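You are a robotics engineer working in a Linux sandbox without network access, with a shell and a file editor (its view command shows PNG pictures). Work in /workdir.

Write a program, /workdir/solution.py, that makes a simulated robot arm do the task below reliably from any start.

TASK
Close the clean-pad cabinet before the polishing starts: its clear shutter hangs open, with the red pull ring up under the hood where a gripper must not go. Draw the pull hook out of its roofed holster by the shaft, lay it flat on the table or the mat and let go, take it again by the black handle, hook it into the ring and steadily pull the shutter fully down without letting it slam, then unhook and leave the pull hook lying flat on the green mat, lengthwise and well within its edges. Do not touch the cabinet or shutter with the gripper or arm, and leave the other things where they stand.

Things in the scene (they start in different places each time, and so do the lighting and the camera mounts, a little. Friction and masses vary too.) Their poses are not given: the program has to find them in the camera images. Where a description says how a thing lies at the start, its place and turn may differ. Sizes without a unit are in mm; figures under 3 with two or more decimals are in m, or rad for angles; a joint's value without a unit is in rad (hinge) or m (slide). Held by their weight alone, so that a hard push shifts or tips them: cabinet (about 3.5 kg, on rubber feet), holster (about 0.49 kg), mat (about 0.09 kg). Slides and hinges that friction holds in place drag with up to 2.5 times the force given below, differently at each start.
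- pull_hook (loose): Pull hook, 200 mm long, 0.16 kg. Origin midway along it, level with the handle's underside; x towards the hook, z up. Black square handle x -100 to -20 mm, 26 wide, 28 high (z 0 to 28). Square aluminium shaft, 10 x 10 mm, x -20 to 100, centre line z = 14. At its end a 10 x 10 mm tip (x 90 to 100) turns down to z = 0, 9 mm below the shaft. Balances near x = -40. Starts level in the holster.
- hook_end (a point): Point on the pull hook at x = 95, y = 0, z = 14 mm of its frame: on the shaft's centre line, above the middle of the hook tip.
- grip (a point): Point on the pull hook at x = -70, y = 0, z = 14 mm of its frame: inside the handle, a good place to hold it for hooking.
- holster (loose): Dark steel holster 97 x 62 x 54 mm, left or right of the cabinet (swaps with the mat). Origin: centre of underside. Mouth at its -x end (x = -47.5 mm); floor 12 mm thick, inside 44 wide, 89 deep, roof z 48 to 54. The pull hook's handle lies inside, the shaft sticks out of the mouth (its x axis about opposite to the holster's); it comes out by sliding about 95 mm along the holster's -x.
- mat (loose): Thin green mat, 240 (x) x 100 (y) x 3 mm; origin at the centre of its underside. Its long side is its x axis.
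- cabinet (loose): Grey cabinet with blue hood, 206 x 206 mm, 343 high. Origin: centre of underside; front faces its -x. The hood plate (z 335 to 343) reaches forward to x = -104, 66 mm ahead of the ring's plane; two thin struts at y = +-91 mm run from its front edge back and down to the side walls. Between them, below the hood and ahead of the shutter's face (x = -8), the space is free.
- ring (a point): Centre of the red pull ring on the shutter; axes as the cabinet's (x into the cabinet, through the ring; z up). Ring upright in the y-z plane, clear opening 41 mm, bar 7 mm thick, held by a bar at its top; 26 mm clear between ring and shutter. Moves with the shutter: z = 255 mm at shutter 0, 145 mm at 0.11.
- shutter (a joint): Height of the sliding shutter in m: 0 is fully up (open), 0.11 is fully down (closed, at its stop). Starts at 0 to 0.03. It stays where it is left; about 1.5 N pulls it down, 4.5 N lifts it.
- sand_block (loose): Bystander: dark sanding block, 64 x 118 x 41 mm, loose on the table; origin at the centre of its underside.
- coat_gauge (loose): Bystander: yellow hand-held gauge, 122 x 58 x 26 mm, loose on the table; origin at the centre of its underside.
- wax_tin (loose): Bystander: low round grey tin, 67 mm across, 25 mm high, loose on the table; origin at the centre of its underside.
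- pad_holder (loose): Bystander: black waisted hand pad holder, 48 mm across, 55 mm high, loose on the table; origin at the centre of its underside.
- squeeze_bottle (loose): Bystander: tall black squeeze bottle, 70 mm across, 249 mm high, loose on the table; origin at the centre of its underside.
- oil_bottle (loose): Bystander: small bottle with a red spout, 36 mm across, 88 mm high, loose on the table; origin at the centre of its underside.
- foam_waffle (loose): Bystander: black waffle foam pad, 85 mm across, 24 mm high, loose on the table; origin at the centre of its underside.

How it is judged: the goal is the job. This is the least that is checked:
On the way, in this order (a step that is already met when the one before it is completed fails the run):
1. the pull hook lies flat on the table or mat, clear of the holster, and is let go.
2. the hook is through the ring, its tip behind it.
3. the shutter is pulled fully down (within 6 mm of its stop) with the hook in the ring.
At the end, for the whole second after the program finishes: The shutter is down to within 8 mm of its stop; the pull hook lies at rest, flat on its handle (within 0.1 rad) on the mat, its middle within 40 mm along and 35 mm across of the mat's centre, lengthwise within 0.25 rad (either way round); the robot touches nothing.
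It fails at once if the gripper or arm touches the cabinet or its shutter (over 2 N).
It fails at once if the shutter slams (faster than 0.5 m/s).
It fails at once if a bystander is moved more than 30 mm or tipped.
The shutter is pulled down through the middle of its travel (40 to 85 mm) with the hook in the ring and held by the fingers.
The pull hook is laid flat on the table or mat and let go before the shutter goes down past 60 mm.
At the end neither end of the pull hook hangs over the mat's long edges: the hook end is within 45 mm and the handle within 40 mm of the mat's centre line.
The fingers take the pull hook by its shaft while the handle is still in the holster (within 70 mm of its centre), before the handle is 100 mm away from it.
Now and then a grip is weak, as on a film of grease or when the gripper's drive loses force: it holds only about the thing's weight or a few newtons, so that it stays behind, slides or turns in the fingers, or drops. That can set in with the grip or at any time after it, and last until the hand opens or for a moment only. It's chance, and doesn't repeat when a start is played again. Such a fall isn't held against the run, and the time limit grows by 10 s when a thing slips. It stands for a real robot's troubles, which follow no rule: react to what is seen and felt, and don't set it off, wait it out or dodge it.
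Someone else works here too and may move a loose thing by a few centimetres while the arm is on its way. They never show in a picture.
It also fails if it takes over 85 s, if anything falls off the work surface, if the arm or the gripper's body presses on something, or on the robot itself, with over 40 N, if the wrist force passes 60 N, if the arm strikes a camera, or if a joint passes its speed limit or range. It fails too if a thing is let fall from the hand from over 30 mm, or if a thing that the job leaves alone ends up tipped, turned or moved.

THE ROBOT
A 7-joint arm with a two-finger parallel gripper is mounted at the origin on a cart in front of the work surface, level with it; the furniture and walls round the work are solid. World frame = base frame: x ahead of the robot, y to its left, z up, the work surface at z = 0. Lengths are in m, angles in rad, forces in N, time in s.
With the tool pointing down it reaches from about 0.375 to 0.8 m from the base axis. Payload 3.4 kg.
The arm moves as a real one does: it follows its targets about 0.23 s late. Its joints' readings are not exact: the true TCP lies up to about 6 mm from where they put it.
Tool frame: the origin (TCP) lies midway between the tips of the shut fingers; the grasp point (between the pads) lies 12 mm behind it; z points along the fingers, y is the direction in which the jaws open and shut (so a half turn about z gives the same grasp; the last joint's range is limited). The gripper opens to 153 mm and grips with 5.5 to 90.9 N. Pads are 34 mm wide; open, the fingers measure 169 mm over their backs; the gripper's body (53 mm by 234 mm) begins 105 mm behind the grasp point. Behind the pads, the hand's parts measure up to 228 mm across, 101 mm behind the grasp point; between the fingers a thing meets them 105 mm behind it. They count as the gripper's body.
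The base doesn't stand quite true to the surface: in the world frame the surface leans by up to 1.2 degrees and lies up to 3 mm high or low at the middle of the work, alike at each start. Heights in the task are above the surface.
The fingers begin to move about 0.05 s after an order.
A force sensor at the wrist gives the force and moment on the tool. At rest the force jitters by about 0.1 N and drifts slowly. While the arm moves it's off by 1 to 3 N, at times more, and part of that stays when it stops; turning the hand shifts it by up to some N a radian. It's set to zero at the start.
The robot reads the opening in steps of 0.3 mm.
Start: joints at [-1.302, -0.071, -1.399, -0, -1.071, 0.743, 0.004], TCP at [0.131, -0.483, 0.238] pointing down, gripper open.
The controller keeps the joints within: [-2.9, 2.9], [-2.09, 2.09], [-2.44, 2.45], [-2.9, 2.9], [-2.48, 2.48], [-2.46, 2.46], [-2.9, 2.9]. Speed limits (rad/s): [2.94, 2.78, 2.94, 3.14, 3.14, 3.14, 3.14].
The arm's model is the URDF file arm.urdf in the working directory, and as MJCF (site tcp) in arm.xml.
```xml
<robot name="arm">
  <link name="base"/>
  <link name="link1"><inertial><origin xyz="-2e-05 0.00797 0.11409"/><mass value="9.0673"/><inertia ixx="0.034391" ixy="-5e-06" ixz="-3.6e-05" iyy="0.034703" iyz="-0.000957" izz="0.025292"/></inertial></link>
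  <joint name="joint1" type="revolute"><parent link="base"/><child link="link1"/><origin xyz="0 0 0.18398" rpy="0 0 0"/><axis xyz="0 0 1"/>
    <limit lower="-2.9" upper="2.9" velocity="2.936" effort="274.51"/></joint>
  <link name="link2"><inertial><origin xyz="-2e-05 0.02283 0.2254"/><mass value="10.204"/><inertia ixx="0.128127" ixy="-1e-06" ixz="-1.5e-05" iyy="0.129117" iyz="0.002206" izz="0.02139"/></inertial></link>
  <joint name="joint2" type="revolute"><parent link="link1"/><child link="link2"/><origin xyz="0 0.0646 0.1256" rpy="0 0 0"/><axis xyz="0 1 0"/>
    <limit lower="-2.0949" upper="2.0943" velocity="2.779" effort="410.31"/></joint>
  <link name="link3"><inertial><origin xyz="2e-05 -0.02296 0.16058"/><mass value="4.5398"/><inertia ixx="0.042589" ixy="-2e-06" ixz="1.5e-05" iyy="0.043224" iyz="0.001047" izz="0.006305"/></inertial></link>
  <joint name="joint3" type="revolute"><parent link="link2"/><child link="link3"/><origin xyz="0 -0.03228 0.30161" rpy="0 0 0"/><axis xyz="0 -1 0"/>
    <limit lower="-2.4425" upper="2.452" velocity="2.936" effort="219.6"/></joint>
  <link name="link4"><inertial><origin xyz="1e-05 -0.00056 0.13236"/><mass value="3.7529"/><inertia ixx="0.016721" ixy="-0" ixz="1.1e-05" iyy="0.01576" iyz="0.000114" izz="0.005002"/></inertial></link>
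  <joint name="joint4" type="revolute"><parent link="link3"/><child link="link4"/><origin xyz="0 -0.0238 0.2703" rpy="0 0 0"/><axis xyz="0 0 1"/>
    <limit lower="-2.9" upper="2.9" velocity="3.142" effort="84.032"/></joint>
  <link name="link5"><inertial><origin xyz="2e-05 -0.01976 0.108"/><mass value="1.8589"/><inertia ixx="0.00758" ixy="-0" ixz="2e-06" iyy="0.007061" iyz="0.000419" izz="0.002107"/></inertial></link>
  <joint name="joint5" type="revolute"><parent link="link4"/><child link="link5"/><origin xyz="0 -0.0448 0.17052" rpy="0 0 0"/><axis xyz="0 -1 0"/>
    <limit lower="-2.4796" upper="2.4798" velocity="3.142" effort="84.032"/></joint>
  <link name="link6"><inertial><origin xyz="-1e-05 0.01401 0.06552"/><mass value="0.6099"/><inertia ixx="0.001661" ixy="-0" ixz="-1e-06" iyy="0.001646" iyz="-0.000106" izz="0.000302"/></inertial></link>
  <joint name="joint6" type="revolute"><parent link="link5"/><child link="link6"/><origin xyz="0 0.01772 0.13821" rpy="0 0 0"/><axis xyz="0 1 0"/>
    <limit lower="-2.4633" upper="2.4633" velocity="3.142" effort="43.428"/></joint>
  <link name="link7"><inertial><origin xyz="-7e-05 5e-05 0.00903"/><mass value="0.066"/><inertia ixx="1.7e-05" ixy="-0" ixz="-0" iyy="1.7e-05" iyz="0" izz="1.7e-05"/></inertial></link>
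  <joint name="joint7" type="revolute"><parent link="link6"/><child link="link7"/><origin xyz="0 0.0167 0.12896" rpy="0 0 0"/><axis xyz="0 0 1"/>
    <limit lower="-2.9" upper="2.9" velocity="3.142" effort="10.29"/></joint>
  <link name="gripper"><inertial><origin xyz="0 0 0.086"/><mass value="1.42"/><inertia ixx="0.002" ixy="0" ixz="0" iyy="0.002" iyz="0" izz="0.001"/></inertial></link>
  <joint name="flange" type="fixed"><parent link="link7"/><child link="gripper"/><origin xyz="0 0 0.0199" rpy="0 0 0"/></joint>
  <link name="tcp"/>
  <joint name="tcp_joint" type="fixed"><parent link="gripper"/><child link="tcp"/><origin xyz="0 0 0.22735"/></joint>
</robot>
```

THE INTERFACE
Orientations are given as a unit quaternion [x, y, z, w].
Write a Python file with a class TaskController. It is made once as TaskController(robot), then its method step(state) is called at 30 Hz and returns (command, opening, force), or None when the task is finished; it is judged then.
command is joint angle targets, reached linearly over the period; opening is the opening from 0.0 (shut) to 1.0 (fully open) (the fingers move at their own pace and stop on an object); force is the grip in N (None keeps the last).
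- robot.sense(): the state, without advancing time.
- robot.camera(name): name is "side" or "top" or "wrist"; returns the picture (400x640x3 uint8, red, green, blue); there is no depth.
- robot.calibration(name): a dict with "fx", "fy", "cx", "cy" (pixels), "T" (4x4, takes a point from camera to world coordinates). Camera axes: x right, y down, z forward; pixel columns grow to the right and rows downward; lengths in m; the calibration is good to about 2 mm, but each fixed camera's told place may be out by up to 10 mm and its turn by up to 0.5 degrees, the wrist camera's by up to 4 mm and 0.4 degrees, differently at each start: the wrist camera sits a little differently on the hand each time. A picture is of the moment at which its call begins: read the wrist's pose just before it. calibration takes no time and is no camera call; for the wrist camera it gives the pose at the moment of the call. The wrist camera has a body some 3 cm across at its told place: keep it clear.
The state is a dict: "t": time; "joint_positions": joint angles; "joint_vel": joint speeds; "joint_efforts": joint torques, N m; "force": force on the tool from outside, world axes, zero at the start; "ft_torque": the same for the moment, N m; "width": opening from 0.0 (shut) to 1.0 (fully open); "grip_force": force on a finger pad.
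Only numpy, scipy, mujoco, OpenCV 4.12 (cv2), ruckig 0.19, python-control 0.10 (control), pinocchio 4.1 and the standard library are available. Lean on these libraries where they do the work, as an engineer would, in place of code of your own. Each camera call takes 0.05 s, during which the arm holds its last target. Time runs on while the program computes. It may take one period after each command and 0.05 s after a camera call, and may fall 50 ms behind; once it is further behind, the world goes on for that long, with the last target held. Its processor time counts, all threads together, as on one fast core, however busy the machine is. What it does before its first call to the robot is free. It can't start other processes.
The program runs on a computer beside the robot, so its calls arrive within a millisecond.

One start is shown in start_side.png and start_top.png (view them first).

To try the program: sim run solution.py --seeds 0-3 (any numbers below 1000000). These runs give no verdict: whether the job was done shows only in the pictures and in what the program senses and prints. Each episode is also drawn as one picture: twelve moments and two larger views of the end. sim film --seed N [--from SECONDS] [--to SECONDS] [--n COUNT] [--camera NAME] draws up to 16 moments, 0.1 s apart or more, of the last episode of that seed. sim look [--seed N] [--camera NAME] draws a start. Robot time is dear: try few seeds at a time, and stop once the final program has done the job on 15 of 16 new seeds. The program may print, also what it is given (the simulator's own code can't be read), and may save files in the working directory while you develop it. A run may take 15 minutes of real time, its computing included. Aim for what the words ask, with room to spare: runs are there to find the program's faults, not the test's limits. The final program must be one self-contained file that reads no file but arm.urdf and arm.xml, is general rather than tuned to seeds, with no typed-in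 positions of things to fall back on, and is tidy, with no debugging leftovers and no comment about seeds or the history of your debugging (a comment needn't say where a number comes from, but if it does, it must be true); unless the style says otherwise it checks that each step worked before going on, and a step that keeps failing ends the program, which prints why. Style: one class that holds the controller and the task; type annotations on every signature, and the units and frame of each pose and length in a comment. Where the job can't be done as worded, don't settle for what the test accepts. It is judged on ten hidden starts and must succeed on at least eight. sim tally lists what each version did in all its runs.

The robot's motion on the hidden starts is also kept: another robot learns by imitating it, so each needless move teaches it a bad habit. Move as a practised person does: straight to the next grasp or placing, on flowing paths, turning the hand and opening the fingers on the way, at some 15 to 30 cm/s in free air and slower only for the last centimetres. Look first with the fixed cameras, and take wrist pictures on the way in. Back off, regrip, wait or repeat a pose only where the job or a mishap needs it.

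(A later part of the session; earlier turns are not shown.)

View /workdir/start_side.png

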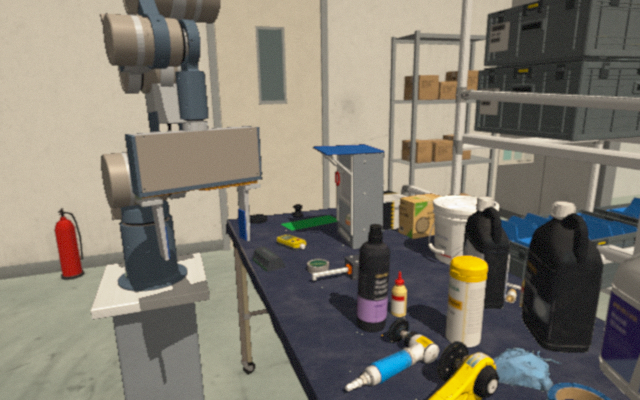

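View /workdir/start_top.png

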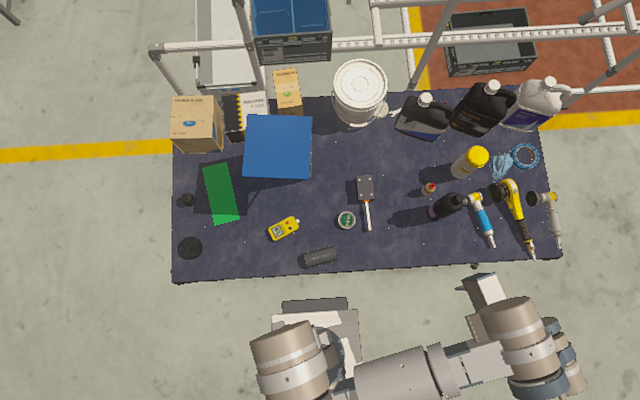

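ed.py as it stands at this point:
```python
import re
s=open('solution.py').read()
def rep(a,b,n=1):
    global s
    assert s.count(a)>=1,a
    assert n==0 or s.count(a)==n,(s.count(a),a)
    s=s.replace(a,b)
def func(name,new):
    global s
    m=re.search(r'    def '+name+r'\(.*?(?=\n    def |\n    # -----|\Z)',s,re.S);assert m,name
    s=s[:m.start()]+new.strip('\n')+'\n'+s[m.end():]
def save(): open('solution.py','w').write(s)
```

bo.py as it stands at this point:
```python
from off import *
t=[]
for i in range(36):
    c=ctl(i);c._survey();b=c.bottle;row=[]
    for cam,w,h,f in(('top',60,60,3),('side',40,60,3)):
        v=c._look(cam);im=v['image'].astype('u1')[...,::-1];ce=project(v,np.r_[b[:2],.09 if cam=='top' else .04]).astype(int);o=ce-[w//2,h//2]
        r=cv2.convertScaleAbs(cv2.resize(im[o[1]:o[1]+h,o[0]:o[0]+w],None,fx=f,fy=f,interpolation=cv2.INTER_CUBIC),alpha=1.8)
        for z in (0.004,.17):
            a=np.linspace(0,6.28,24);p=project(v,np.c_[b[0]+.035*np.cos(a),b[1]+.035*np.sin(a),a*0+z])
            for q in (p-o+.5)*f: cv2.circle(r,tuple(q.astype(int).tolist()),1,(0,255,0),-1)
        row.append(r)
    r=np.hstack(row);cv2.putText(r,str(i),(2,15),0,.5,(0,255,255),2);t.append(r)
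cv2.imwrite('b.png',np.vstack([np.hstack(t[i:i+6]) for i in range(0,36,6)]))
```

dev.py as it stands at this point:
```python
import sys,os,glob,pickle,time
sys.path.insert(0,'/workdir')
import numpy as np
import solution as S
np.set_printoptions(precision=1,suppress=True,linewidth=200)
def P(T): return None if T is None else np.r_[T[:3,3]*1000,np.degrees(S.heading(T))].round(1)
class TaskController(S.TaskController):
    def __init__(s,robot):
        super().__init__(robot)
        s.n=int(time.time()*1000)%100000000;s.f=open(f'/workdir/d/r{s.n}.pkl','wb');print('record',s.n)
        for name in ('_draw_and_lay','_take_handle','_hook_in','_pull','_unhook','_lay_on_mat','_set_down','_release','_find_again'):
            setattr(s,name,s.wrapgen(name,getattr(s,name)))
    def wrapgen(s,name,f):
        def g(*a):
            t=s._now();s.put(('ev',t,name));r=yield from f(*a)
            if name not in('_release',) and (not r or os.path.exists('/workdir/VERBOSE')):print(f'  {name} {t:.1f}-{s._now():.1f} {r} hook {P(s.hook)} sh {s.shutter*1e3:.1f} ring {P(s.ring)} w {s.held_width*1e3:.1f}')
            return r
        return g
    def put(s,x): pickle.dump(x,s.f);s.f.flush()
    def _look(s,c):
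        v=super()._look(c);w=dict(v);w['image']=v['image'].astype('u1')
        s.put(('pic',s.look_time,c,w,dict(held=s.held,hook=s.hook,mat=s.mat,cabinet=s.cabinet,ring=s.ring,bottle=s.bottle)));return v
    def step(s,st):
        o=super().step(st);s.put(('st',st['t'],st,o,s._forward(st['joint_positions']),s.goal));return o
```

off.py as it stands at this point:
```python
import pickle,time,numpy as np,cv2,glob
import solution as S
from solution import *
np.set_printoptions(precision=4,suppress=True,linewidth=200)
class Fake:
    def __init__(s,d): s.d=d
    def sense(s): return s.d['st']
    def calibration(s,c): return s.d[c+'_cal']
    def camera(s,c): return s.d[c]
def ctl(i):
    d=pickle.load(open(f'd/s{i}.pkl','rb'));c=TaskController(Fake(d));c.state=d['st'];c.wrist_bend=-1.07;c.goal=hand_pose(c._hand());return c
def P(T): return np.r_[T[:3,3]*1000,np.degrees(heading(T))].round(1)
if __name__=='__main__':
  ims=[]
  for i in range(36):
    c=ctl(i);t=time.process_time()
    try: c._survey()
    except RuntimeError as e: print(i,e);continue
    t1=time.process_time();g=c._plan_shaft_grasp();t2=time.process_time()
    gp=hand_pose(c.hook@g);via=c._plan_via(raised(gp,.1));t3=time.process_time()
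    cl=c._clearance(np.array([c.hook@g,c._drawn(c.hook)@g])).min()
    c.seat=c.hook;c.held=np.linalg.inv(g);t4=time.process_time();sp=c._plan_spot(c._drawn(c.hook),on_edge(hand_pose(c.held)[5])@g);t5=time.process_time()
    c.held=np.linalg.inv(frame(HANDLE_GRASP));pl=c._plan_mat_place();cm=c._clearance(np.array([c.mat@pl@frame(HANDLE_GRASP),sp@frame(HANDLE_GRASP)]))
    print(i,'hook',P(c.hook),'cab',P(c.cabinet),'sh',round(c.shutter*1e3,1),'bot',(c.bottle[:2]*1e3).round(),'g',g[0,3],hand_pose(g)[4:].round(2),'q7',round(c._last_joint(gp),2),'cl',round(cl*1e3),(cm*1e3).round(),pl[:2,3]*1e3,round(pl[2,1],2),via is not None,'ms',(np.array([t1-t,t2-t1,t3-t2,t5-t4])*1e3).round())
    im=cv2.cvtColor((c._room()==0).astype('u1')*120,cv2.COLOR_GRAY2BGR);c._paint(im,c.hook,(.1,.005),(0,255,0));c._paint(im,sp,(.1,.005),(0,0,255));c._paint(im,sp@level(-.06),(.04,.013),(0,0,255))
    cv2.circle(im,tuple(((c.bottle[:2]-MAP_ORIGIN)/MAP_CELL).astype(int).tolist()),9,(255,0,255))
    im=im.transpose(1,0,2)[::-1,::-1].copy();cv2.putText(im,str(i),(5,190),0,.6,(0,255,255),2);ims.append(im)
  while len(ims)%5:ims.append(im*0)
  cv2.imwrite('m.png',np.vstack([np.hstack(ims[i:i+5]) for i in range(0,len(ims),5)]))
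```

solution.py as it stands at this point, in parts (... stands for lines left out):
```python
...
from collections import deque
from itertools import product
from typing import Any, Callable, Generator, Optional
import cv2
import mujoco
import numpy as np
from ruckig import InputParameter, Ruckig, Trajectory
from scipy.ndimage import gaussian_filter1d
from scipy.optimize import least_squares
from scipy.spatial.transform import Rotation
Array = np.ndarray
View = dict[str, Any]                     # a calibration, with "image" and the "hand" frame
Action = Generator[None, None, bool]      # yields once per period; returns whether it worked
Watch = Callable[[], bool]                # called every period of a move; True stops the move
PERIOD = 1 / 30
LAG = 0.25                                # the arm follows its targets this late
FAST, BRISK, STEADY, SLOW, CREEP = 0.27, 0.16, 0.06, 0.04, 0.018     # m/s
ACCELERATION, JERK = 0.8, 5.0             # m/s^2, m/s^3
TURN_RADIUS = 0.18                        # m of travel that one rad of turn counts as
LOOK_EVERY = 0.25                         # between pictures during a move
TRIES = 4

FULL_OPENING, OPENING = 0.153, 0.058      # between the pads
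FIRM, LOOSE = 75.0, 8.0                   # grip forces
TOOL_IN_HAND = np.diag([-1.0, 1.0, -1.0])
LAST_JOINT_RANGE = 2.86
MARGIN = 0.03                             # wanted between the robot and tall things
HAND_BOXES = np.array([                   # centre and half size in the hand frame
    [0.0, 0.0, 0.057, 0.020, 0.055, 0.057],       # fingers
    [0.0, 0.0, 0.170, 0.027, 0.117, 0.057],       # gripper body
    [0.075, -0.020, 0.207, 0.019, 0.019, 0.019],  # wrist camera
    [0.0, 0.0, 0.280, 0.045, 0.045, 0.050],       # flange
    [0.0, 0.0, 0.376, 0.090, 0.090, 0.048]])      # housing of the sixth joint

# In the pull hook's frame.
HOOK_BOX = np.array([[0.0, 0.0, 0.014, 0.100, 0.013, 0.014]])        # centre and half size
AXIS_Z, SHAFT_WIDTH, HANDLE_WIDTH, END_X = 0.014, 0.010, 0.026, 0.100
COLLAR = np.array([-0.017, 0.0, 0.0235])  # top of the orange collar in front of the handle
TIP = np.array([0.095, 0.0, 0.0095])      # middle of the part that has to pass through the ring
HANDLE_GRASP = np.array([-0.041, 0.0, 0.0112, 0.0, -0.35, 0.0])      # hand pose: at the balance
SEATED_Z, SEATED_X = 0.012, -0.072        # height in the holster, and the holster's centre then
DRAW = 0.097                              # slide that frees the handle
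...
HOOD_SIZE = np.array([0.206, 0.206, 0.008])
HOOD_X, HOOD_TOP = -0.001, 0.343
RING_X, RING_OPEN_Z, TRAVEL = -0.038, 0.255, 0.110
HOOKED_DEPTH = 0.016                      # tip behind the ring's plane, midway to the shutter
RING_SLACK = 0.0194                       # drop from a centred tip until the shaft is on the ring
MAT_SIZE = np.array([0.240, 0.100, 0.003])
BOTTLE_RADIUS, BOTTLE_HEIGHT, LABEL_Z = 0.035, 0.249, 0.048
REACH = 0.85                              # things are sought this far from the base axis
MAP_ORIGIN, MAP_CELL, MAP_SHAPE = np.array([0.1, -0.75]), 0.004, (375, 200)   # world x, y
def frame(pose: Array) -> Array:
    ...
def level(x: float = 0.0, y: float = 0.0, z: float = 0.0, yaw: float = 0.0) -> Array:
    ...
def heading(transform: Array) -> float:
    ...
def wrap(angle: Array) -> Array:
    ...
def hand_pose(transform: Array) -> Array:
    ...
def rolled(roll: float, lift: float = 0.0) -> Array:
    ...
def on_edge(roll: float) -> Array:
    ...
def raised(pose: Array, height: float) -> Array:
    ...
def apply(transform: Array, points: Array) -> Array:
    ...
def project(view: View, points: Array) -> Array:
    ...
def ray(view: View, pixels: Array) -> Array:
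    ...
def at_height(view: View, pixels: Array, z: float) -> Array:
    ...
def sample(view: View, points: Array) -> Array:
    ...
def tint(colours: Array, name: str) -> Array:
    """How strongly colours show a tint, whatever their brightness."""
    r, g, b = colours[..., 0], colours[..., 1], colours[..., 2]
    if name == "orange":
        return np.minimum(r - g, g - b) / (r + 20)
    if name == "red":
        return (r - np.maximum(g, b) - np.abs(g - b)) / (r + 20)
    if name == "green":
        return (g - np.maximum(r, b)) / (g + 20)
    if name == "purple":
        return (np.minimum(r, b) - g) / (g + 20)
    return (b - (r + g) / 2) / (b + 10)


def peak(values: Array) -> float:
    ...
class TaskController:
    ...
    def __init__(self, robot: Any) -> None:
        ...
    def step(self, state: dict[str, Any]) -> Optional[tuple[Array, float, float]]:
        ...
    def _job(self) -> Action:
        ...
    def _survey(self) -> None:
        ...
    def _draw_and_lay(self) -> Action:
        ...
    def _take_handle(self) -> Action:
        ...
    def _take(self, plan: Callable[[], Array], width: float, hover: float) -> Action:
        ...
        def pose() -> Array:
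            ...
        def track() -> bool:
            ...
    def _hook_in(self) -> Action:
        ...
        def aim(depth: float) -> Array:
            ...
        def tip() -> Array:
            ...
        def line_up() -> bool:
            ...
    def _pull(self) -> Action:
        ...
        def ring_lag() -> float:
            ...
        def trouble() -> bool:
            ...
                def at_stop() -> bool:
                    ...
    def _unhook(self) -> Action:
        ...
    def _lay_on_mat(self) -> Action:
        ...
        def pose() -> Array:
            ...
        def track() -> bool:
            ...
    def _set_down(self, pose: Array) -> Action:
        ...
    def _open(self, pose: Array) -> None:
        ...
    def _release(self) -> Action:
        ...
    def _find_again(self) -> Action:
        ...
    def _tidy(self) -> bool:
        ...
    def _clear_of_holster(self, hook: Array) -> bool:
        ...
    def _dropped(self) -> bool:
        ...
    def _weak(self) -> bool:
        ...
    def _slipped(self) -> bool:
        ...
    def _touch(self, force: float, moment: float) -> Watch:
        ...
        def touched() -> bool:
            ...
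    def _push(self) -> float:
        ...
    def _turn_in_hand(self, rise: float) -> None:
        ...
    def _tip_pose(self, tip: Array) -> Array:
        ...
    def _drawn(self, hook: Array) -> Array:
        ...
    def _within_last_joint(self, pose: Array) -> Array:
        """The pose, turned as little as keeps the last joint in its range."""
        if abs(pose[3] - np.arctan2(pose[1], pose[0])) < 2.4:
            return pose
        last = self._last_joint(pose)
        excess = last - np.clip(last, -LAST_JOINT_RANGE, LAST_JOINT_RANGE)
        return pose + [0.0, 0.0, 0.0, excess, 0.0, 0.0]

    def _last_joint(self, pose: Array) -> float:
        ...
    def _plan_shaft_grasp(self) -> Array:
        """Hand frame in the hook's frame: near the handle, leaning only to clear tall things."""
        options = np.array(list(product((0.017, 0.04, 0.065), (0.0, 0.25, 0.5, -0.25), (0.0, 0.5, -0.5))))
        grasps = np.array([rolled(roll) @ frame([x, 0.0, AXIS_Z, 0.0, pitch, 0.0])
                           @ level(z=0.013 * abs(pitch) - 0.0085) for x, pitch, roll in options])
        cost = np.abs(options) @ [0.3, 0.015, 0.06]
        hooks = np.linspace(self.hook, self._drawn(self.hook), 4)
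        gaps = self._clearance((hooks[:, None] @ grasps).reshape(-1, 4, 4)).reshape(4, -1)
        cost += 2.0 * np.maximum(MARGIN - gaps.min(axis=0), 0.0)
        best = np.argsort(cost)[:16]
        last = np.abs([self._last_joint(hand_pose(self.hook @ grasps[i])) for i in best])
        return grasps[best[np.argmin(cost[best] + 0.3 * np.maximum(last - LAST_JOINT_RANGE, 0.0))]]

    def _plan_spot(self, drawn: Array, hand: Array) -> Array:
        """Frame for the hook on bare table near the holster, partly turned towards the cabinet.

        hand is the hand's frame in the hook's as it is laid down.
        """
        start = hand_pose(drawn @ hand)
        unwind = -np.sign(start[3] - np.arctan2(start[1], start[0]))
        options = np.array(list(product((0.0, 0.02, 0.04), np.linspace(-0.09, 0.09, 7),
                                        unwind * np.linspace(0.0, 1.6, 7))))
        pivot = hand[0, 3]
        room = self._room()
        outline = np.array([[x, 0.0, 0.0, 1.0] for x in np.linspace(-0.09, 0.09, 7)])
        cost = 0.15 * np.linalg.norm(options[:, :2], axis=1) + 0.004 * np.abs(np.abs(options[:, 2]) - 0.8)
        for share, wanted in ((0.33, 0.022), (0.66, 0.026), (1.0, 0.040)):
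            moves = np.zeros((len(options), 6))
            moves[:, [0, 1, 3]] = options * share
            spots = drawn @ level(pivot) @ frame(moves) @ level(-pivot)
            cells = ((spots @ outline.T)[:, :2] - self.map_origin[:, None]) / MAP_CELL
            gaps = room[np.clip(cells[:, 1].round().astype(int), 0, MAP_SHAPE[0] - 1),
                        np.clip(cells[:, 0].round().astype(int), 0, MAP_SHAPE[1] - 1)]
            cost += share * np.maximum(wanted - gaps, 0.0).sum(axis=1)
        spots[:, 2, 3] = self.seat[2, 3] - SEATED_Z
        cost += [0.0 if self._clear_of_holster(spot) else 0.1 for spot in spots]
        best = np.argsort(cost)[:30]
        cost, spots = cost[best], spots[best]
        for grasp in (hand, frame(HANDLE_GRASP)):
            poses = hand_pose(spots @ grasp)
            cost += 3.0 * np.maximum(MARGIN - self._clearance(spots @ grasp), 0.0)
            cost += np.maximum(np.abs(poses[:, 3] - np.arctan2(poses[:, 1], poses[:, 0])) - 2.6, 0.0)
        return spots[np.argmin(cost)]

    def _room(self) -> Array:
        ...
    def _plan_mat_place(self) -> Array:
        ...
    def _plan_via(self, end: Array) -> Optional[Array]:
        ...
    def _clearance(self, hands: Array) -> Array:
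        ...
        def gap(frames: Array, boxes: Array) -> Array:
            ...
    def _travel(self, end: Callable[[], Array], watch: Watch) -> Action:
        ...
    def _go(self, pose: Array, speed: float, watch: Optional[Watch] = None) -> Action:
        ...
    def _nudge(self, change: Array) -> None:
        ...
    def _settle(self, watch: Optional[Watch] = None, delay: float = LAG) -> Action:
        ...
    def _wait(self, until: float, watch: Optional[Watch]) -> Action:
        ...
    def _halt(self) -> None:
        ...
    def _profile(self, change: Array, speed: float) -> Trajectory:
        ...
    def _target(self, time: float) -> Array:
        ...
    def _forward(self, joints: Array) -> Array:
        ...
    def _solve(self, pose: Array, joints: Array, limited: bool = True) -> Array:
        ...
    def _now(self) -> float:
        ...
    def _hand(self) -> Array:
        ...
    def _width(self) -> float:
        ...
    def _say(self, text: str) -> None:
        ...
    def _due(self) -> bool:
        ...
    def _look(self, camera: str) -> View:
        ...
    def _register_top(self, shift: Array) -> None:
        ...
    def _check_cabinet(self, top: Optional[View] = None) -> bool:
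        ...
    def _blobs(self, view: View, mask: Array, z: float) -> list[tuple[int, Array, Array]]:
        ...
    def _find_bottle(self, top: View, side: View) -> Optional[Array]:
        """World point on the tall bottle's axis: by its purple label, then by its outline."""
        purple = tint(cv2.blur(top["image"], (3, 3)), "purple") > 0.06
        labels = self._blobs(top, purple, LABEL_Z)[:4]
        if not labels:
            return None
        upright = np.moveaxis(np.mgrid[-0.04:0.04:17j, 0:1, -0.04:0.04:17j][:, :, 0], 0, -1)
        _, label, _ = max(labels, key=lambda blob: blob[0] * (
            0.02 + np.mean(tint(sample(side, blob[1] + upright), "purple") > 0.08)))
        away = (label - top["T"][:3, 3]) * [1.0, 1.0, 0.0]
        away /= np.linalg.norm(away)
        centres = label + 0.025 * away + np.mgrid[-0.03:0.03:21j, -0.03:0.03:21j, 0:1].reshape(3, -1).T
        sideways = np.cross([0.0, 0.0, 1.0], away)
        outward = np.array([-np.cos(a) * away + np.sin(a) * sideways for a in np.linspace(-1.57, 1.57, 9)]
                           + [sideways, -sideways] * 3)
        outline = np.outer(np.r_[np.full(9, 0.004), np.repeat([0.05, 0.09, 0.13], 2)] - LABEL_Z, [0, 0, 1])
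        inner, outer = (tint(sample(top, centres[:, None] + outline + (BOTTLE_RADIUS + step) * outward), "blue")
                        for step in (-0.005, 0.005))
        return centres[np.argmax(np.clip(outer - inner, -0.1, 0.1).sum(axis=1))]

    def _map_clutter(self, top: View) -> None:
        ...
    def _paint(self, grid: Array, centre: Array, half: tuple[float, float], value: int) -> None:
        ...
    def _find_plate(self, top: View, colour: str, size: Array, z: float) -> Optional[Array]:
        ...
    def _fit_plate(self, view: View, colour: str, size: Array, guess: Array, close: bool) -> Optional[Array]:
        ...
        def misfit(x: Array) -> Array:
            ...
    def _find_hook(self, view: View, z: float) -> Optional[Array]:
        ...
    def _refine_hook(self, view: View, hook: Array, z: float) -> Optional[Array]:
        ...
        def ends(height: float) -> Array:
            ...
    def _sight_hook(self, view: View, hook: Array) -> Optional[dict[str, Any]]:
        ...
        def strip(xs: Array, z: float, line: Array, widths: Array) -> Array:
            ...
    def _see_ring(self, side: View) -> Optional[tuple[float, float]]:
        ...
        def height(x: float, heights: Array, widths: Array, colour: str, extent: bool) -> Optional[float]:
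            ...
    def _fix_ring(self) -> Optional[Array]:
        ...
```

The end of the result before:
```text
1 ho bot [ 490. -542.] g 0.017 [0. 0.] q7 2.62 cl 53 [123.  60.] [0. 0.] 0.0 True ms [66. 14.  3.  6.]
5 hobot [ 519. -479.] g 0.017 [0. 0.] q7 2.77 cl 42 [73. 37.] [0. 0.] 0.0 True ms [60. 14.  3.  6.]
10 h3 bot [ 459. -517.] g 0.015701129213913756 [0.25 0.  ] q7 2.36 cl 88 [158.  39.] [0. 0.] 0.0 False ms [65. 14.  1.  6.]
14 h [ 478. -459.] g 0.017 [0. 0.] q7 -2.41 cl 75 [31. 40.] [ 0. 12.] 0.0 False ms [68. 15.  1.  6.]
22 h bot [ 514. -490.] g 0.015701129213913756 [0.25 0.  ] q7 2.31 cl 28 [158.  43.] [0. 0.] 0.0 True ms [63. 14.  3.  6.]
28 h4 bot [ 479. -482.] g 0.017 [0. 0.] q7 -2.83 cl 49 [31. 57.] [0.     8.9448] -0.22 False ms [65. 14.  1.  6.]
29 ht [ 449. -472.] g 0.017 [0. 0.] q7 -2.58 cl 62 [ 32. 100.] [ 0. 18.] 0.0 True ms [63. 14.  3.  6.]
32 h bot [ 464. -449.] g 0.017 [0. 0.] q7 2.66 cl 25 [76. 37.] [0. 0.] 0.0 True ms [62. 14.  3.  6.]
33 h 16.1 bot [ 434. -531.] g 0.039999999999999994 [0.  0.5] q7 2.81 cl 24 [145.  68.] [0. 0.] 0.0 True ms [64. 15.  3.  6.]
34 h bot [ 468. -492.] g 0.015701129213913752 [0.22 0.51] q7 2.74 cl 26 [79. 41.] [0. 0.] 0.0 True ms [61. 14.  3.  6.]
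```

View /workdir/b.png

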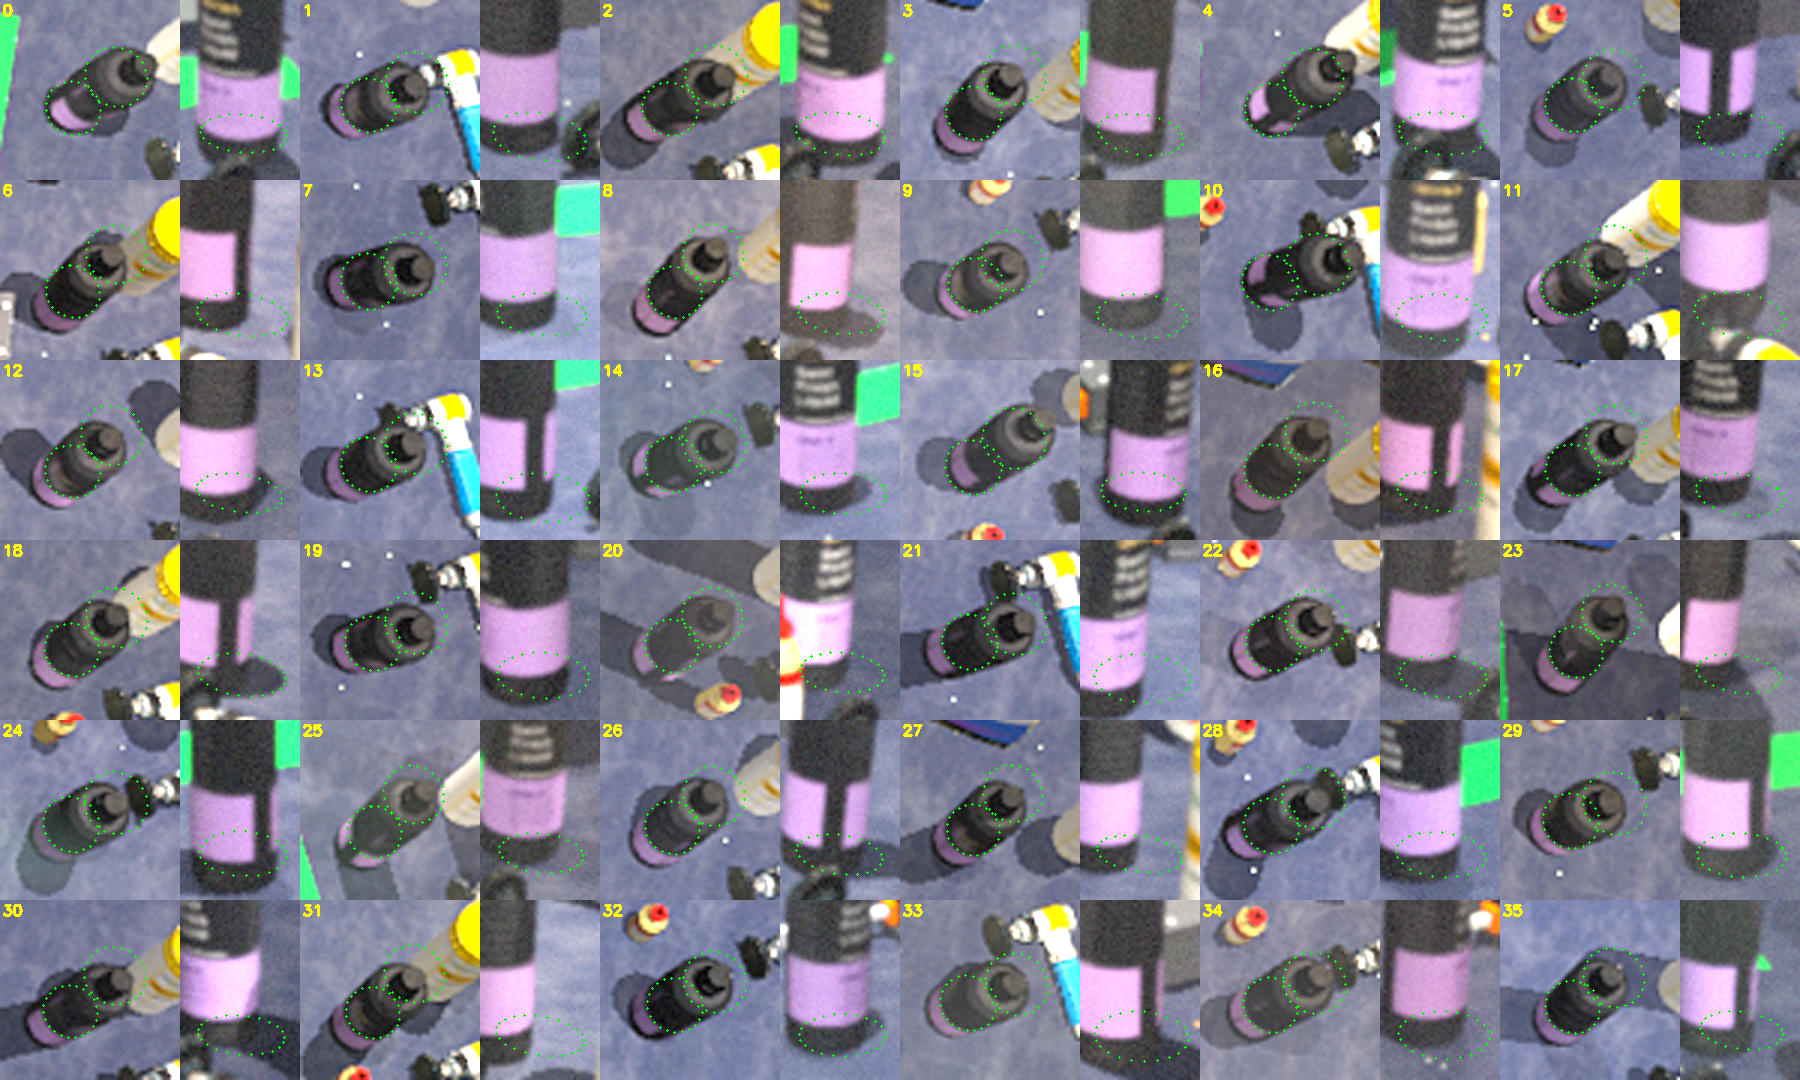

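```bash
cd /workdir; cat > e3.py <<'E'
from ed import *
rep('''    if name == "purple":''','''    if name == "table":
        return (b - r - np.abs(r - g)) / (b + 10)
    if name == "purple":''')
rep('''(BOTTLE_RADIUS + step) * outward), "blue")''','''(BOTTLE_RADIUS + step) * outward), "table")''')
save()
E
python3 e3.py; python3 bo.py;  python3 off.py | cut -c1-4,75-220 | egrep '^(1|5|10|14|22|28|29|32|33|34) '
```

View /workdir/b.png

```text
1 ho bot [ 478. -521.] g 0.017 [0. 0.] q7 2.62 cl 32 [123.  60.] [0. 0.] 0.0 True ms [71. 16.  4.  7.]
5 hobot [ 510. -464.] g 0.017 [0. 0.] q7 2.77 cl 28 [73. 37.] [0. 0.] 0.0 True ms [68. 15.  4.  6.]
10 h3 bot [ 459. -520.] g 0.015701129213913756 [0.25 0.  ] q7 2.36 cl 88 [158.  39.] [0. 0.] 0.0 False ms [73. 16.  1.  6.]
14 h [ 469. -441.] g 0.017 [0. 0.] q7 -2.41 cl 75 [35. 40.] [ 0.     -3.0552] -0.22 False ms [70. 13.  1.  6.]
22 h bot [ 502. -472.] g 0.01604114892279159 [0.43 0.56] q7 2.72 cl 66 [158.  46.] [0. 0.] 0.0 False ms [75. 18.  1.  7.]
28 h4 bot [ 470. -458.] g 0.017 [0. 0.] q7 -2.83 cl 49 [21. 57.] [12.     14.9448] -0.22 False ms [64. 13.  1.  6.]
29 ht [ 443. -457.] g 0.017 [0. 0.] q7 -2.58 cl 62 [ 31. 100.] [0.     2.9448] -0.22 True ms [67. 13.  4.  6.]
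32 h bot [ 458. -428.] g 0.017 [0. 0.] q7 2.66 cl 4 [76. 42.] [0. 0.] 0.0 True ms [73. 15.  4.  6.]
33 h 16.1 bot [ 428. -513.] g 0.016999999999999998 [0.  0.5] q7 2.84 cl 8 [145.  41.] [0. 0.] 0.0 True ms [68. 18.  4.  7.]
34 h bot [ 462. -477.] g 0.015701129213913752 [0.22 0.51] q7 2.74 cl 10 [79. 28.] [0. 0.] 0.0 True ms [71. 14.  4.  6.]
```

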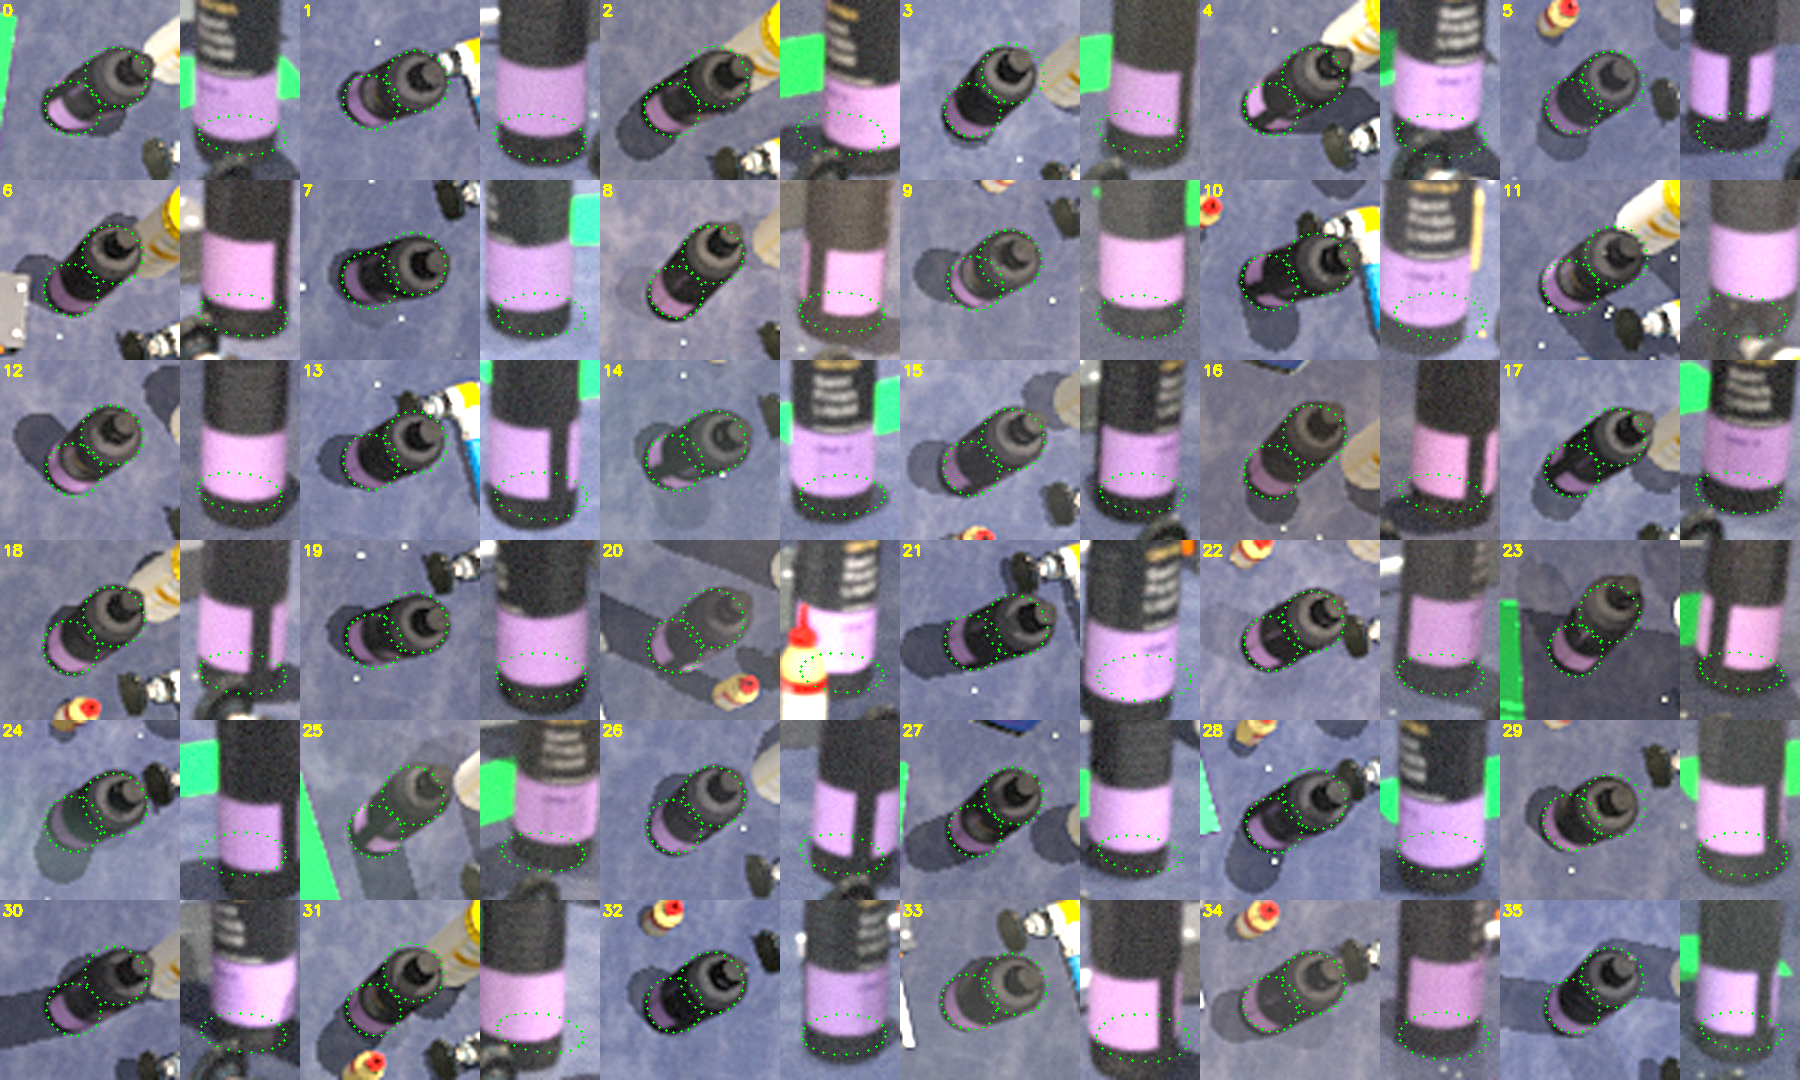

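```bash
cd /workdir; cat > e4.py <<'E'
from ed import *
rep('''        options = np.array(list(product((0.017, 0.04, 0.065), (0.0, 0.25, 0.5, -0.25), (0.0, 0.5, -0.5))))
''','''        away = 0.0 if self.bottle is None else np.sign(apply(np.linalg.inv(self.hook), self.bottle)[1])
        options = np.array(list(product((0.017, 0.04, 0.065), (0.0, 0.25, 0.5, -0.25),
                                        away * np.array([0.0, 0.28, 0.55]))))
''')
rep("cost = np.abs(options) @ [0.3, 0.015, 0.06]","cost = np.abs(options) @ [0.3, 0.015, 0.04] + 0.012 * (options[:, 2] != 0.0)")
save()
E
python3 e4.py; python3 off.py | cut -c1-4,75-220 | egrep '^(1|5|10|14|22|28|29|32|33|34) '; for s in 30 31 32 33 34 35; do sim look --seed $s --camera top; done
```

```text
1 ho bot [ 478. -521.] g 0.017 [0. 0.] q7 2.62 cl 32 [123.  60.] [0. 0.] 0.0 True ms [81. 15.  4.  6.]
5 hobot [ 510. -464.] g 0.017 [0. 0.] q7 2.77 cl 28 [73. 37.] [0. 0.] 0.0 True ms [88. 12.  5.  9.]
10 h3 bot [ 459. -520.] g 0.015701129213913756 [0.25 0.  ] q7 2.36 cl 88 [158.  39.] [0. 0.] 0.0 False ms [76. 16.  1.  7.]
14 h [ 469. -441.] g 0.017 [0. 0.] q7 -2.41 cl 75 [35. 40.] [ 0.     -3.0552] -0.22 False ms [65. 14.  1.  6.]
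22 h bot [ 502. -472.] g 0.015701129213913752 [0.24 0.29] q7 2.6 cl 41 [158.  46.] [0. 0.] 0.0 False ms [85. 13.  1.  6.]
28 h4 bot [ 470. -458.] g 0.017 [0. 0.] q7 -2.83 cl 49 [21. 57.] [12.     14.9448] -0.22 False ms [69. 15.  1.  6.]
29 ht [ 443. -457.] g 0.017 [0. 0.] q7 -2.58 cl 62 [ 31. 100.] [0.     2.9448] -0.22 True ms [72. 15.  4.  7.]
32 h bot [ 458. -428.] g 0.01604114892279159 [0.48 0.32] q7 2.57 cl 35 [76. -4.] [0. 0.] 0.0 True ms [75. 18.  4.  7.]
33 h 16.1 bot [ 428. -513.] g 0.0640411489227916 [0.5 0. ] q7 1.62 cl 2 [145.  46.] [0. 0.] 0.0 True ms [71. 15.  4.  7.]
34 h bot [ 462. -477.] g 0.015701129213913756 [0.21 0.56] q7 2.86 cl 11 [79. 28.] [0. 0.] 0.0 True ms [73. 16.  5.  7.]
picture: /workdir/pics/look_1.png
picture: /workdir/pics/look_2.png
picture: /workdir/pics/look_3.png
picture: /workdir/pics/look_4.png
picture: /workdir/pics/look_5.png
picture: /workdir/pics/look_6.png
```

```bash
cd /workdir; sed -i 's/best = np.argsort(cost)\[:30\]/best = np.argsort(cost)[:90]/' solution.py; cat > t1.py <<'E'
from off import *
for k in range(1,7):
    a=cv2.imread(f'pics/look_{k}.png')[...,::-1].astype(float)
    print(29+k,np.argmin([np.abs(cv2.resize(a,(640,400))-pickle.load(open(f'd/s{i}.pkl','rb'))['top']).mean() for i in range(36)]))
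for i in (33,34):
    c=ctl(i);c._survey();R=[]
    for x,p,r in product((.017,.04,.065,.08),(0,.25,.5,.7,-.25,-.5),(0,.28,.55,.7)):
        g=rolled(r)@frame([x,0,AXIS_Z,0,p,0])@level(z=.013*abs(p)-.0085)
        R.append((c._clearance(np.linspace(c.hook,c._drawn(c.hook),4)@g).min()*1e3,x,p,r,c._last_joint(hand_pose(c.hook@g))))
    print(np.array(sorted(R)[::-1][:16]))
E
python3 t1.py;python3 off.py | cut -c1-4,75-220 | egrep '^(32) '
```

```text
30 30
31 31
32 32
33 35
34 34
35 33
[[ 21.6005   0.08     0.7      0.7    -30.5356]
 [ 19.5159   0.08     0.5      0.7      0.967 ]
 [ 16.9536   0.08     0.7      0.55     5.6002]
 [ 15.2001   0.08     0.25     0.7      3.0307]
 [ 14.3614   0.065    0.7      0.7      0.8771]
 [ 14.2872   0.08     0.5      0.55     1.2822]
 [ 14.2132   0.065    0.5      0.7      1.0418]
 [ 12.6062   0.065    0.25     0.7      3.0777]
 [ 11.2256   0.065    0.7      0.55     0.6244]
 [ 10.382    0.08     0.25     0.55     2.4884]
 [ 10.3207   0.065    0.5      0.55     1.351 ]
 [ 10.0643   0.017    0.25     0.7      3.1836]
 [  9.881    0.08     0.       0.7      3.1872]
 [  9.574    0.065    0.       0.7      3.1984]
 [  9.574    0.04     0.       0.7      3.2125]
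 [  9.574    0.017    0.       0.7      3.221 ]]
[[13.872   0.08    0.25    0.7     3.2294]
 [13.5621  0.08    0.5     0.7     2.7289]
 [13.4403  0.017   0.25    0.7     3.2896]
 [13.26    0.08    0.7     0.7    -3.0803]
 [13.1568  0.04    0.25    0.7     3.2746]
 [13.0762  0.017   0.5     0.7    38.2001]
 [12.9291  0.08    0.      0.7     3.249 ]
 [12.9291  0.065   0.      0.7     3.2519]
 [12.7393  0.017   0.7     0.7    31.696 ]
 [12.2295  0.04    0.5     0.7     3.4234]
 [12.1507  0.065   0.25    0.7     3.2496]
 [11.5089  0.08    0.7     0.55    0.6936]
 [11.5     0.08    0.5     0.55    1.7308]
 [11.4382  0.04    0.7     0.7    25.1969]
 [11.2759  0.065   0.5     0.7     1.8438]
 [11.0088  0.017   0.25    0.55    2.864 ]]
32 h bot [ 458. -428.] g 0.01604114892279159 [0.48 0.32] q7 2.57 cl 35 [76. 30.] [0. 0.] 0.0 True ms [63. 14.  4.  9.]
```

```bash
cd /workdir; cat > e5.py <<'E'
from ed import *
rep('''    [0.0, 0.0, 0.057, 0.020, 0.055, 0.057],       # fingers
''','''    [0.0, 0.0, 0.030, 0.020, 0.038, 0.030],       # fingertips
    [0.0, 0.0, 0.087, 0.020, 0.055, 0.027],       # roots of the fingers
''')
rep('''        last = self._last_joint(pose)
''','''        last = self._posture(pose)[6]
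''')
func('_last_joint','''
    def _posture(self, pose: Array) -> Array:
        """The joint angles that a pose needs, whether or not they are in range."""
        bearing = np.arctan2(pose[1], pose[0])
        guess = np.array([bearing, 0.1, -1.5, 0.0, self.wrist_bend, 0.5, bearing - pose[3]])
        return self._solve(pose, guess, limited=False)
''')
rep('''        last = np.abs([self._last_joint(hand_pose(self.hook @ grasps[i])) for i in best])
        return grasps[best[np.argmin(cost[best] + 0.3 * np.maximum(last - LAST_JOINT_RANGE, 0.0))]]''','''        twists = np.abs([self._posture(pose)[[3, 6]] for pose in hand_pose(self.hook @ grasps[best])])
        strain = np.maximum(twists - [0.9, LAST_JOINT_RANGE], 0.0).sum(axis=1)
        return grasps[best[np.argmin(cost[best] + 0.3 * strain)]]''')
save()
E
python3 e5.py; sed -i "s/round(c._last_joint(gp),2)/c._posture(gp).round(2),c._posture(hand_pose(c._drawn(c.hook)@g)).round(2)/" off.py; python3 off.py | cut -c1-4,95-260 | egrep '^(15|20|22|26|32|33|34) '; sim run dev.py --seeds 32-35
```

```text
15 h 0.015701129213913756 [0.25 0.  ] q7 [-0.58  0.17 -1.6   0.13 -1.07  0.08  2.58] [-0.69 -0.1  -1.88  0.16 -1.07  0.09  2.46] cl 33 [89. 41.] [0. 0.] 0.0 True ms [90. 
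20 hg 0.03904114892279159 [0.5 0. ] q7 [-1.01  0.09 -1.78  0.52 -1.07  0.08  1.72] [-1.22 -0.02 -1.9   0.53 -1.07  0.17  1.53] cl 44 [101.  89.] [0. 0.] 0.0 False ms [75.
22 h 0.015701129213913752 [0.24 0.29] q7 [-0.43  0.07 -1.74 -0.12 -1.07 -0.1   2.6 ] [-0.58 -0.19 -2.   -0.06 -1.07 -0.1   2.43] cl 41 [158.  46.] [0. 0.] 0.0 False ms [7
26 hg 0.016041148922791595 [0.5 0. ] q7 [-0.46 -0.18 -2.02  0.21 -1.07 -0.24  2.71] [-0.58 -0.6  -2.34  0.26 -1.07 -0.11  2.59] cl 116 [117.  42.] [0. 0.] 0.0 False ms [7
32 h 0.01604114892279159 [0.48 0.32] q7 [-0.46 -0.11 -1.99  0.02 -1.07 -0.37  2.57] [-0.65 -0.46 -2.27  0.16 -1.07 -0.29  2.31] cl 35 [76. 30.] [0. 0.] 0.0 True ms [77. 1
33 h3.] g 0.0640411489227916 [0.42 0.61] q7 [-1.13 -0.3  -2.27  0.59 -1.07 -0.47  1.35] [-1.48 -0.49 -2.42  0.74 -1.07 -0.24  0.98] cl 25 [145.  33.] [0. 0.] 0.0 True ms 
34 h 0.015701129213913756 [0.21 0.56] q7 [-0.32  0.06 -1.88 -0.5  -1.07 -0.31  2.86] [-0.47 -0.2  -2.11 -0.4  -1.07 -0.35  2.66] cl 19 [79. 51.] [0. 0.] 0.0 True ms [63. 
seed 32: ran (27.82 s)
  peaks (forces smoothed over 0.04 s; joint_speed as a share of its limit): {'wrist_N': 9.28, 'joint_speed': 0.72}
  printed:
    record 18966074
      _set_down 5.9-9.6 True hook [ 409.5 -190.8   -4.4  -86.6] sh 4.9 ring [650.3  -6.5 250.1  -4.3] w 10.6
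      _draw_and_lay 0.1-9.6 True hook [ 409.5 -190.8   -4.4  -86.6] sh 4.9 ring [650.3  -6.5 250.1  -4.3] w 10.6
    10.8 s: the fingers met something on the way down
      _take_handle 9.6-10.8 False hook [ 411.4 -190.4   -6.2  -86.8] sh 4.9 ring [650.3  -6.5 250.1  -4.3] w 10.6
      _find_again 10.8-11.6 True hook [ 412.2 -192.3   -8.5  -87. ] sh 4.9 ring [650.3  -6.5 250.1  -4.3] w 10.6
      _take_handle 11.6-13.3 True hook [ 412.5 -192.5   -9.3  -86.9] sh 4.9 ring [650.3  -6.5 250.1  -4.3] w 25.5
      _hook_in 13.3-18.4 True hook [ 412.5 -192.5   -9.3  -86.9] sh 4.7 ring [648.7 -24.1 241.3  -4.3] w 25.5
      _pull 18.4-21.1 True hook [ 412.5 -192.5   -9.3  -86.9] sh 110.4 ring [648.7 -24.1 135.6  -4.3] w 25.5
      _unhook 21.1-22.0 True hook [ 412.5 -192.5   -9.3  -86.9] sh 110.4 ring [648.7 -24.1 135.6  -4.3] w 25.5
      _set_down 23.9-25.5 True hook [642.9 246.2   2.2  -0.1] sh 110.4 ring [648.7 -24.1 135.6  -4.3] w 25.5
      _lay_on_mat 22.0-25.5 True hook [642.9 246.2   2.2  -0.1] sh 110.4 ring [648.7 -24.1 135.6  -4.3] w 25.5
      _find_again 25.5-26.4 True hook [642.6 247.8   3.   -0.9] sh 110.4 ring [648.7 -24.1 135.6  -4.3] w 25.5
    26.5 s: shutter closed, hook on the mat
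seed 33: stopped at 31.35 s: the program stopped with an error, or used up its computing time (31.35 s)
  peaks (forces smoothed over 0.04 s; joint_speed as a share of its limit): {'wrist_N': 56.37, 'joint_speed': 0.58}
  printed:
    Traceback (most recent call last):
      File "/workdir/dev.py", line 24, in step
        o=super().step(st);s.put(('st',st['t'],st,o,s._forward(st['joint_positions']),s.goal));return o
      File "/workdir/solution.py", line 202, in step
        next(self.script)
        ~~~~^^^^^^^^^^^^^
      File "/workdir/solution.py", line 231, in _job
        if not closed and (yield from self._hook_in()):
                           ^^^^^^^^^^^^^^^^^^^^^^^^^^
      File "/workdir/dev.py", line 15, in g
        t=s._now();s.put(('ev',t,name));r=yield from f(*a)
                                          ^^^^^^^^^^^^^^^^
      File "/workdir/solution.py", line 367, in _hook_in
        if not ((yield from self._go(raised(self.goal, 0.09), FAST, self._slipped))
                 ^^^^^^^^^^^^^^^^^^^^^^^^^^^^^^^^^^^^^^^^^^^^^^^^^^^^^^^^^^^^^^^^^
      File "/workdir/solution.py", line 712, in _go
        return (yield from self._wait(self.end_time - ramp - PERIOD, watch))
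                ^^^^^^^^^^^^^^^^^^^^^^^^^^^^^^^^^^^^^^^^^^^^^^^^^^^^^^^^^^^
      File "/workdir/solution.py", line 727, in _wait
        if watch is not None and watch():
                                 ~~~~~^^
      File "/workdir/solution.py", line 540, in _slipped
        view = self._look("wrist")
      File "/workdir/dev.py", line 22, in _look
        s.put(('pic',s.look_time,c,w,dict(held=s.held,hook=s.hook,mat=s.mat,cabinet=s.cabinet,ring=s.ring,bottle=s.bottle)));return v
        ~~~~~^^^^^^^^^^^^^^^^^^^^^^^^^^^^^^^^^^^^^^^^^^^^^^^^^^^^^^^^^^^^^^^^^^^^^^^^^^^^^^^^^^^^^^^^^^^^^^^^^^^^^^^^^^^^^^^
      File "/workdir/dev.py", line 19, in put
        def put(s,x): pickle.dump(x,s.f);s.f.flush()
                      ~~~~~~~~~~~^^^^^^^
    OSError: [Errno 27] File too large
    record 18965914
      _set_down 7.4-8.7 True hook [407.9 276.8  -3.7  89.8] sh -0.8 ring [643.2  31.8 255.8  -5.9] w 9.7
      _draw_and_lay 0.1-8.7 True hook [407.9 276.8  -3.7  89.8] sh -0.8 ring [643.2  31.8 255.8  -5.9] w 9.7
      _take_handle 8.7-10.9 True hook [406.2 277.5  -2.8  89.5] sh -0.8 ring [643.2  31.8 255.8  -5.9] w 25.5
    14.9 s: the hook is not held as it should be in front of the ring
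      _hook_in 10.9-14.9 False hook [406.2 277.5  -2.8  89.5] sh -0.6 ring [648.2  23.6 244.3  -5.9] w 25.5
      _set_down 16.9-18.1 True hook [ 609.  -269.1   -5.   -11.5] sh -0.6 ring [648.2  23.6 244.3  -5.9] w 25.5
      _lay_on_mat 14.9-18.1 True hook [ 609.  -269.1   -5.   -11.5] sh -0.6 ring [648.2  23.6 244.3  -5.9] w 25.5
      _find_again 18.1-19.1 True hook [ 610.7 -268.7   -7.5  -12.3] sh -0.6 ring [648.2  23.6 244.3  -5.9] w 25.5
      _take_handle 19.1-20.8 True hook [ 610.8 -268.7   -7.6  -12.3] sh -0.6 ring [648.2  23.6 244.3  -5.9] w 25.5
    25.2 s: the hook is not held as it should be in front of the ring
      _hook_in 20.8-25.2 False hook [ 610.8 -268.7   -7.6  -12.3] sh -0.6 ring [646.4  33.1 255.6  -6. ] w 25.5
      _set_down 27.2-28.6 True hook [ 610.  -267.7   -7.6  -12. ] sh -0.6 ring [646.4  33.1 255.6  -6. ] w 25.5
      _lay_on_mat 25.2-28.6 True hook [ 610.  -267.7   -7.6  -12. ] sh -0.6 ring [646.4  33.1 255.6  -6. ] w 25.5
      _find_again 28.6-29.5 True hook [ 611.  -265.1   -7.5  -13.1] sh -0.6 ring [646.4  33.1 255.6  -6. ] w 25.5
      _take_handle 29.5-31.3 True hook [ 610.9 -265.3   -7.6  -13.1] sh -0.6 ring [646.4  33.1 255.6  -6. ] w 25.5
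seed 34: ran (22.57 s)
  peaks (forces smoothed over 0.04 s; joint_speed as a share of its limit): {'wrist_N': 15.9, 'joint_speed': 0.99}
  printed:
    record 18965926
      _set_down 5.5-5.8 True hook [ 432.2 -324.1    2.5 -131.8] sh 2.0 ring [637.5 -59.2 253.    3.3] w 11.7
      _draw_and_lay 0.1-5.8 True hook [ 432.2 -324.1    2.5 -131.8] sh 2.0 ring [637.5 -59.2 253.    3.3] w 11.7
      _take_handle 5.8-8.9 True hook [ 435.  -326.8  -12.5 -115.1] sh 2.0 ring [637.5 -59.2 253.    3.3] w 25.5
      _hook_in 8.9-13.4 True hook [ 435.  -326.8  -12.5 -115.1] sh 2.1 ring [639.4 -56.8 239.1   3.3] w 25.5
      _pull 13.4-16.1 True hook [ 435.  -326.8  -12.5 -115.1] sh 107.5 ring [639.4 -56.8 133.7   3.3] w 25.5
      _unhook 16.1-17.0 True hook [ 435.  -326.8  -12.5 -115.1] sh 107.5 ring [639.4 -56.8 133.7   3.3] w 25.5
      _set_down 18.9-20.2 True hook [627.9 221.2  -0.8   3.3] sh 107.5 ring [639.4 -56.8 133.7   3.3] w 25.5
      _lay_on_mat 17.0-20.2 True hook [627.9 221.2  -0.8   3.3] sh 107.5 ring [639.4 -56.8 133.7   3.3] w 25.5
      _find_again 20.2-21.1 True hook [627.9 222.9  -0.6   2.9] sh 107.5 ring [639.4 -56.8 133.7   3.3] w 25.5
    21.3 s: shutter closed, hook on the mat
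seed 35: stopped at 7.75 s: the arm or the gripper's body pressed on something with over 40 N (gripper body/arm wrist3 on squeeze_bottle_c0) (7.75 s)
  peaks (forces smoothed over 0.04 s; joint_speed as a share of its limit): {'wrist_N': 36.52, 'joint_speed': 0.82}
  printed:
    record 18965902
      _set_down 5.3-5.6 True hook [ 368.5 -465.4   10.  -143.5] sh 16.1 ring [ 589.8 -107.   238.9   10.1] w 11.1
      _draw_and_lay 0.1-5.6 True hook [ 368.5 -465.4   10.  -143.5] sh 16.1 ring [ 589.8 -107.   238.9   10.1] w 11.1
seed 32 drawn, picture: /workdir/pics/film_43_32.png
seed 33 drawn, picture: /workdir/pics/film_43_33.png
seed 34 drawn, picture: /workdir/pics/film_43_34.png
seed 35 drawn, picture: /workdir/pics/film_43_35.png
4 run
```

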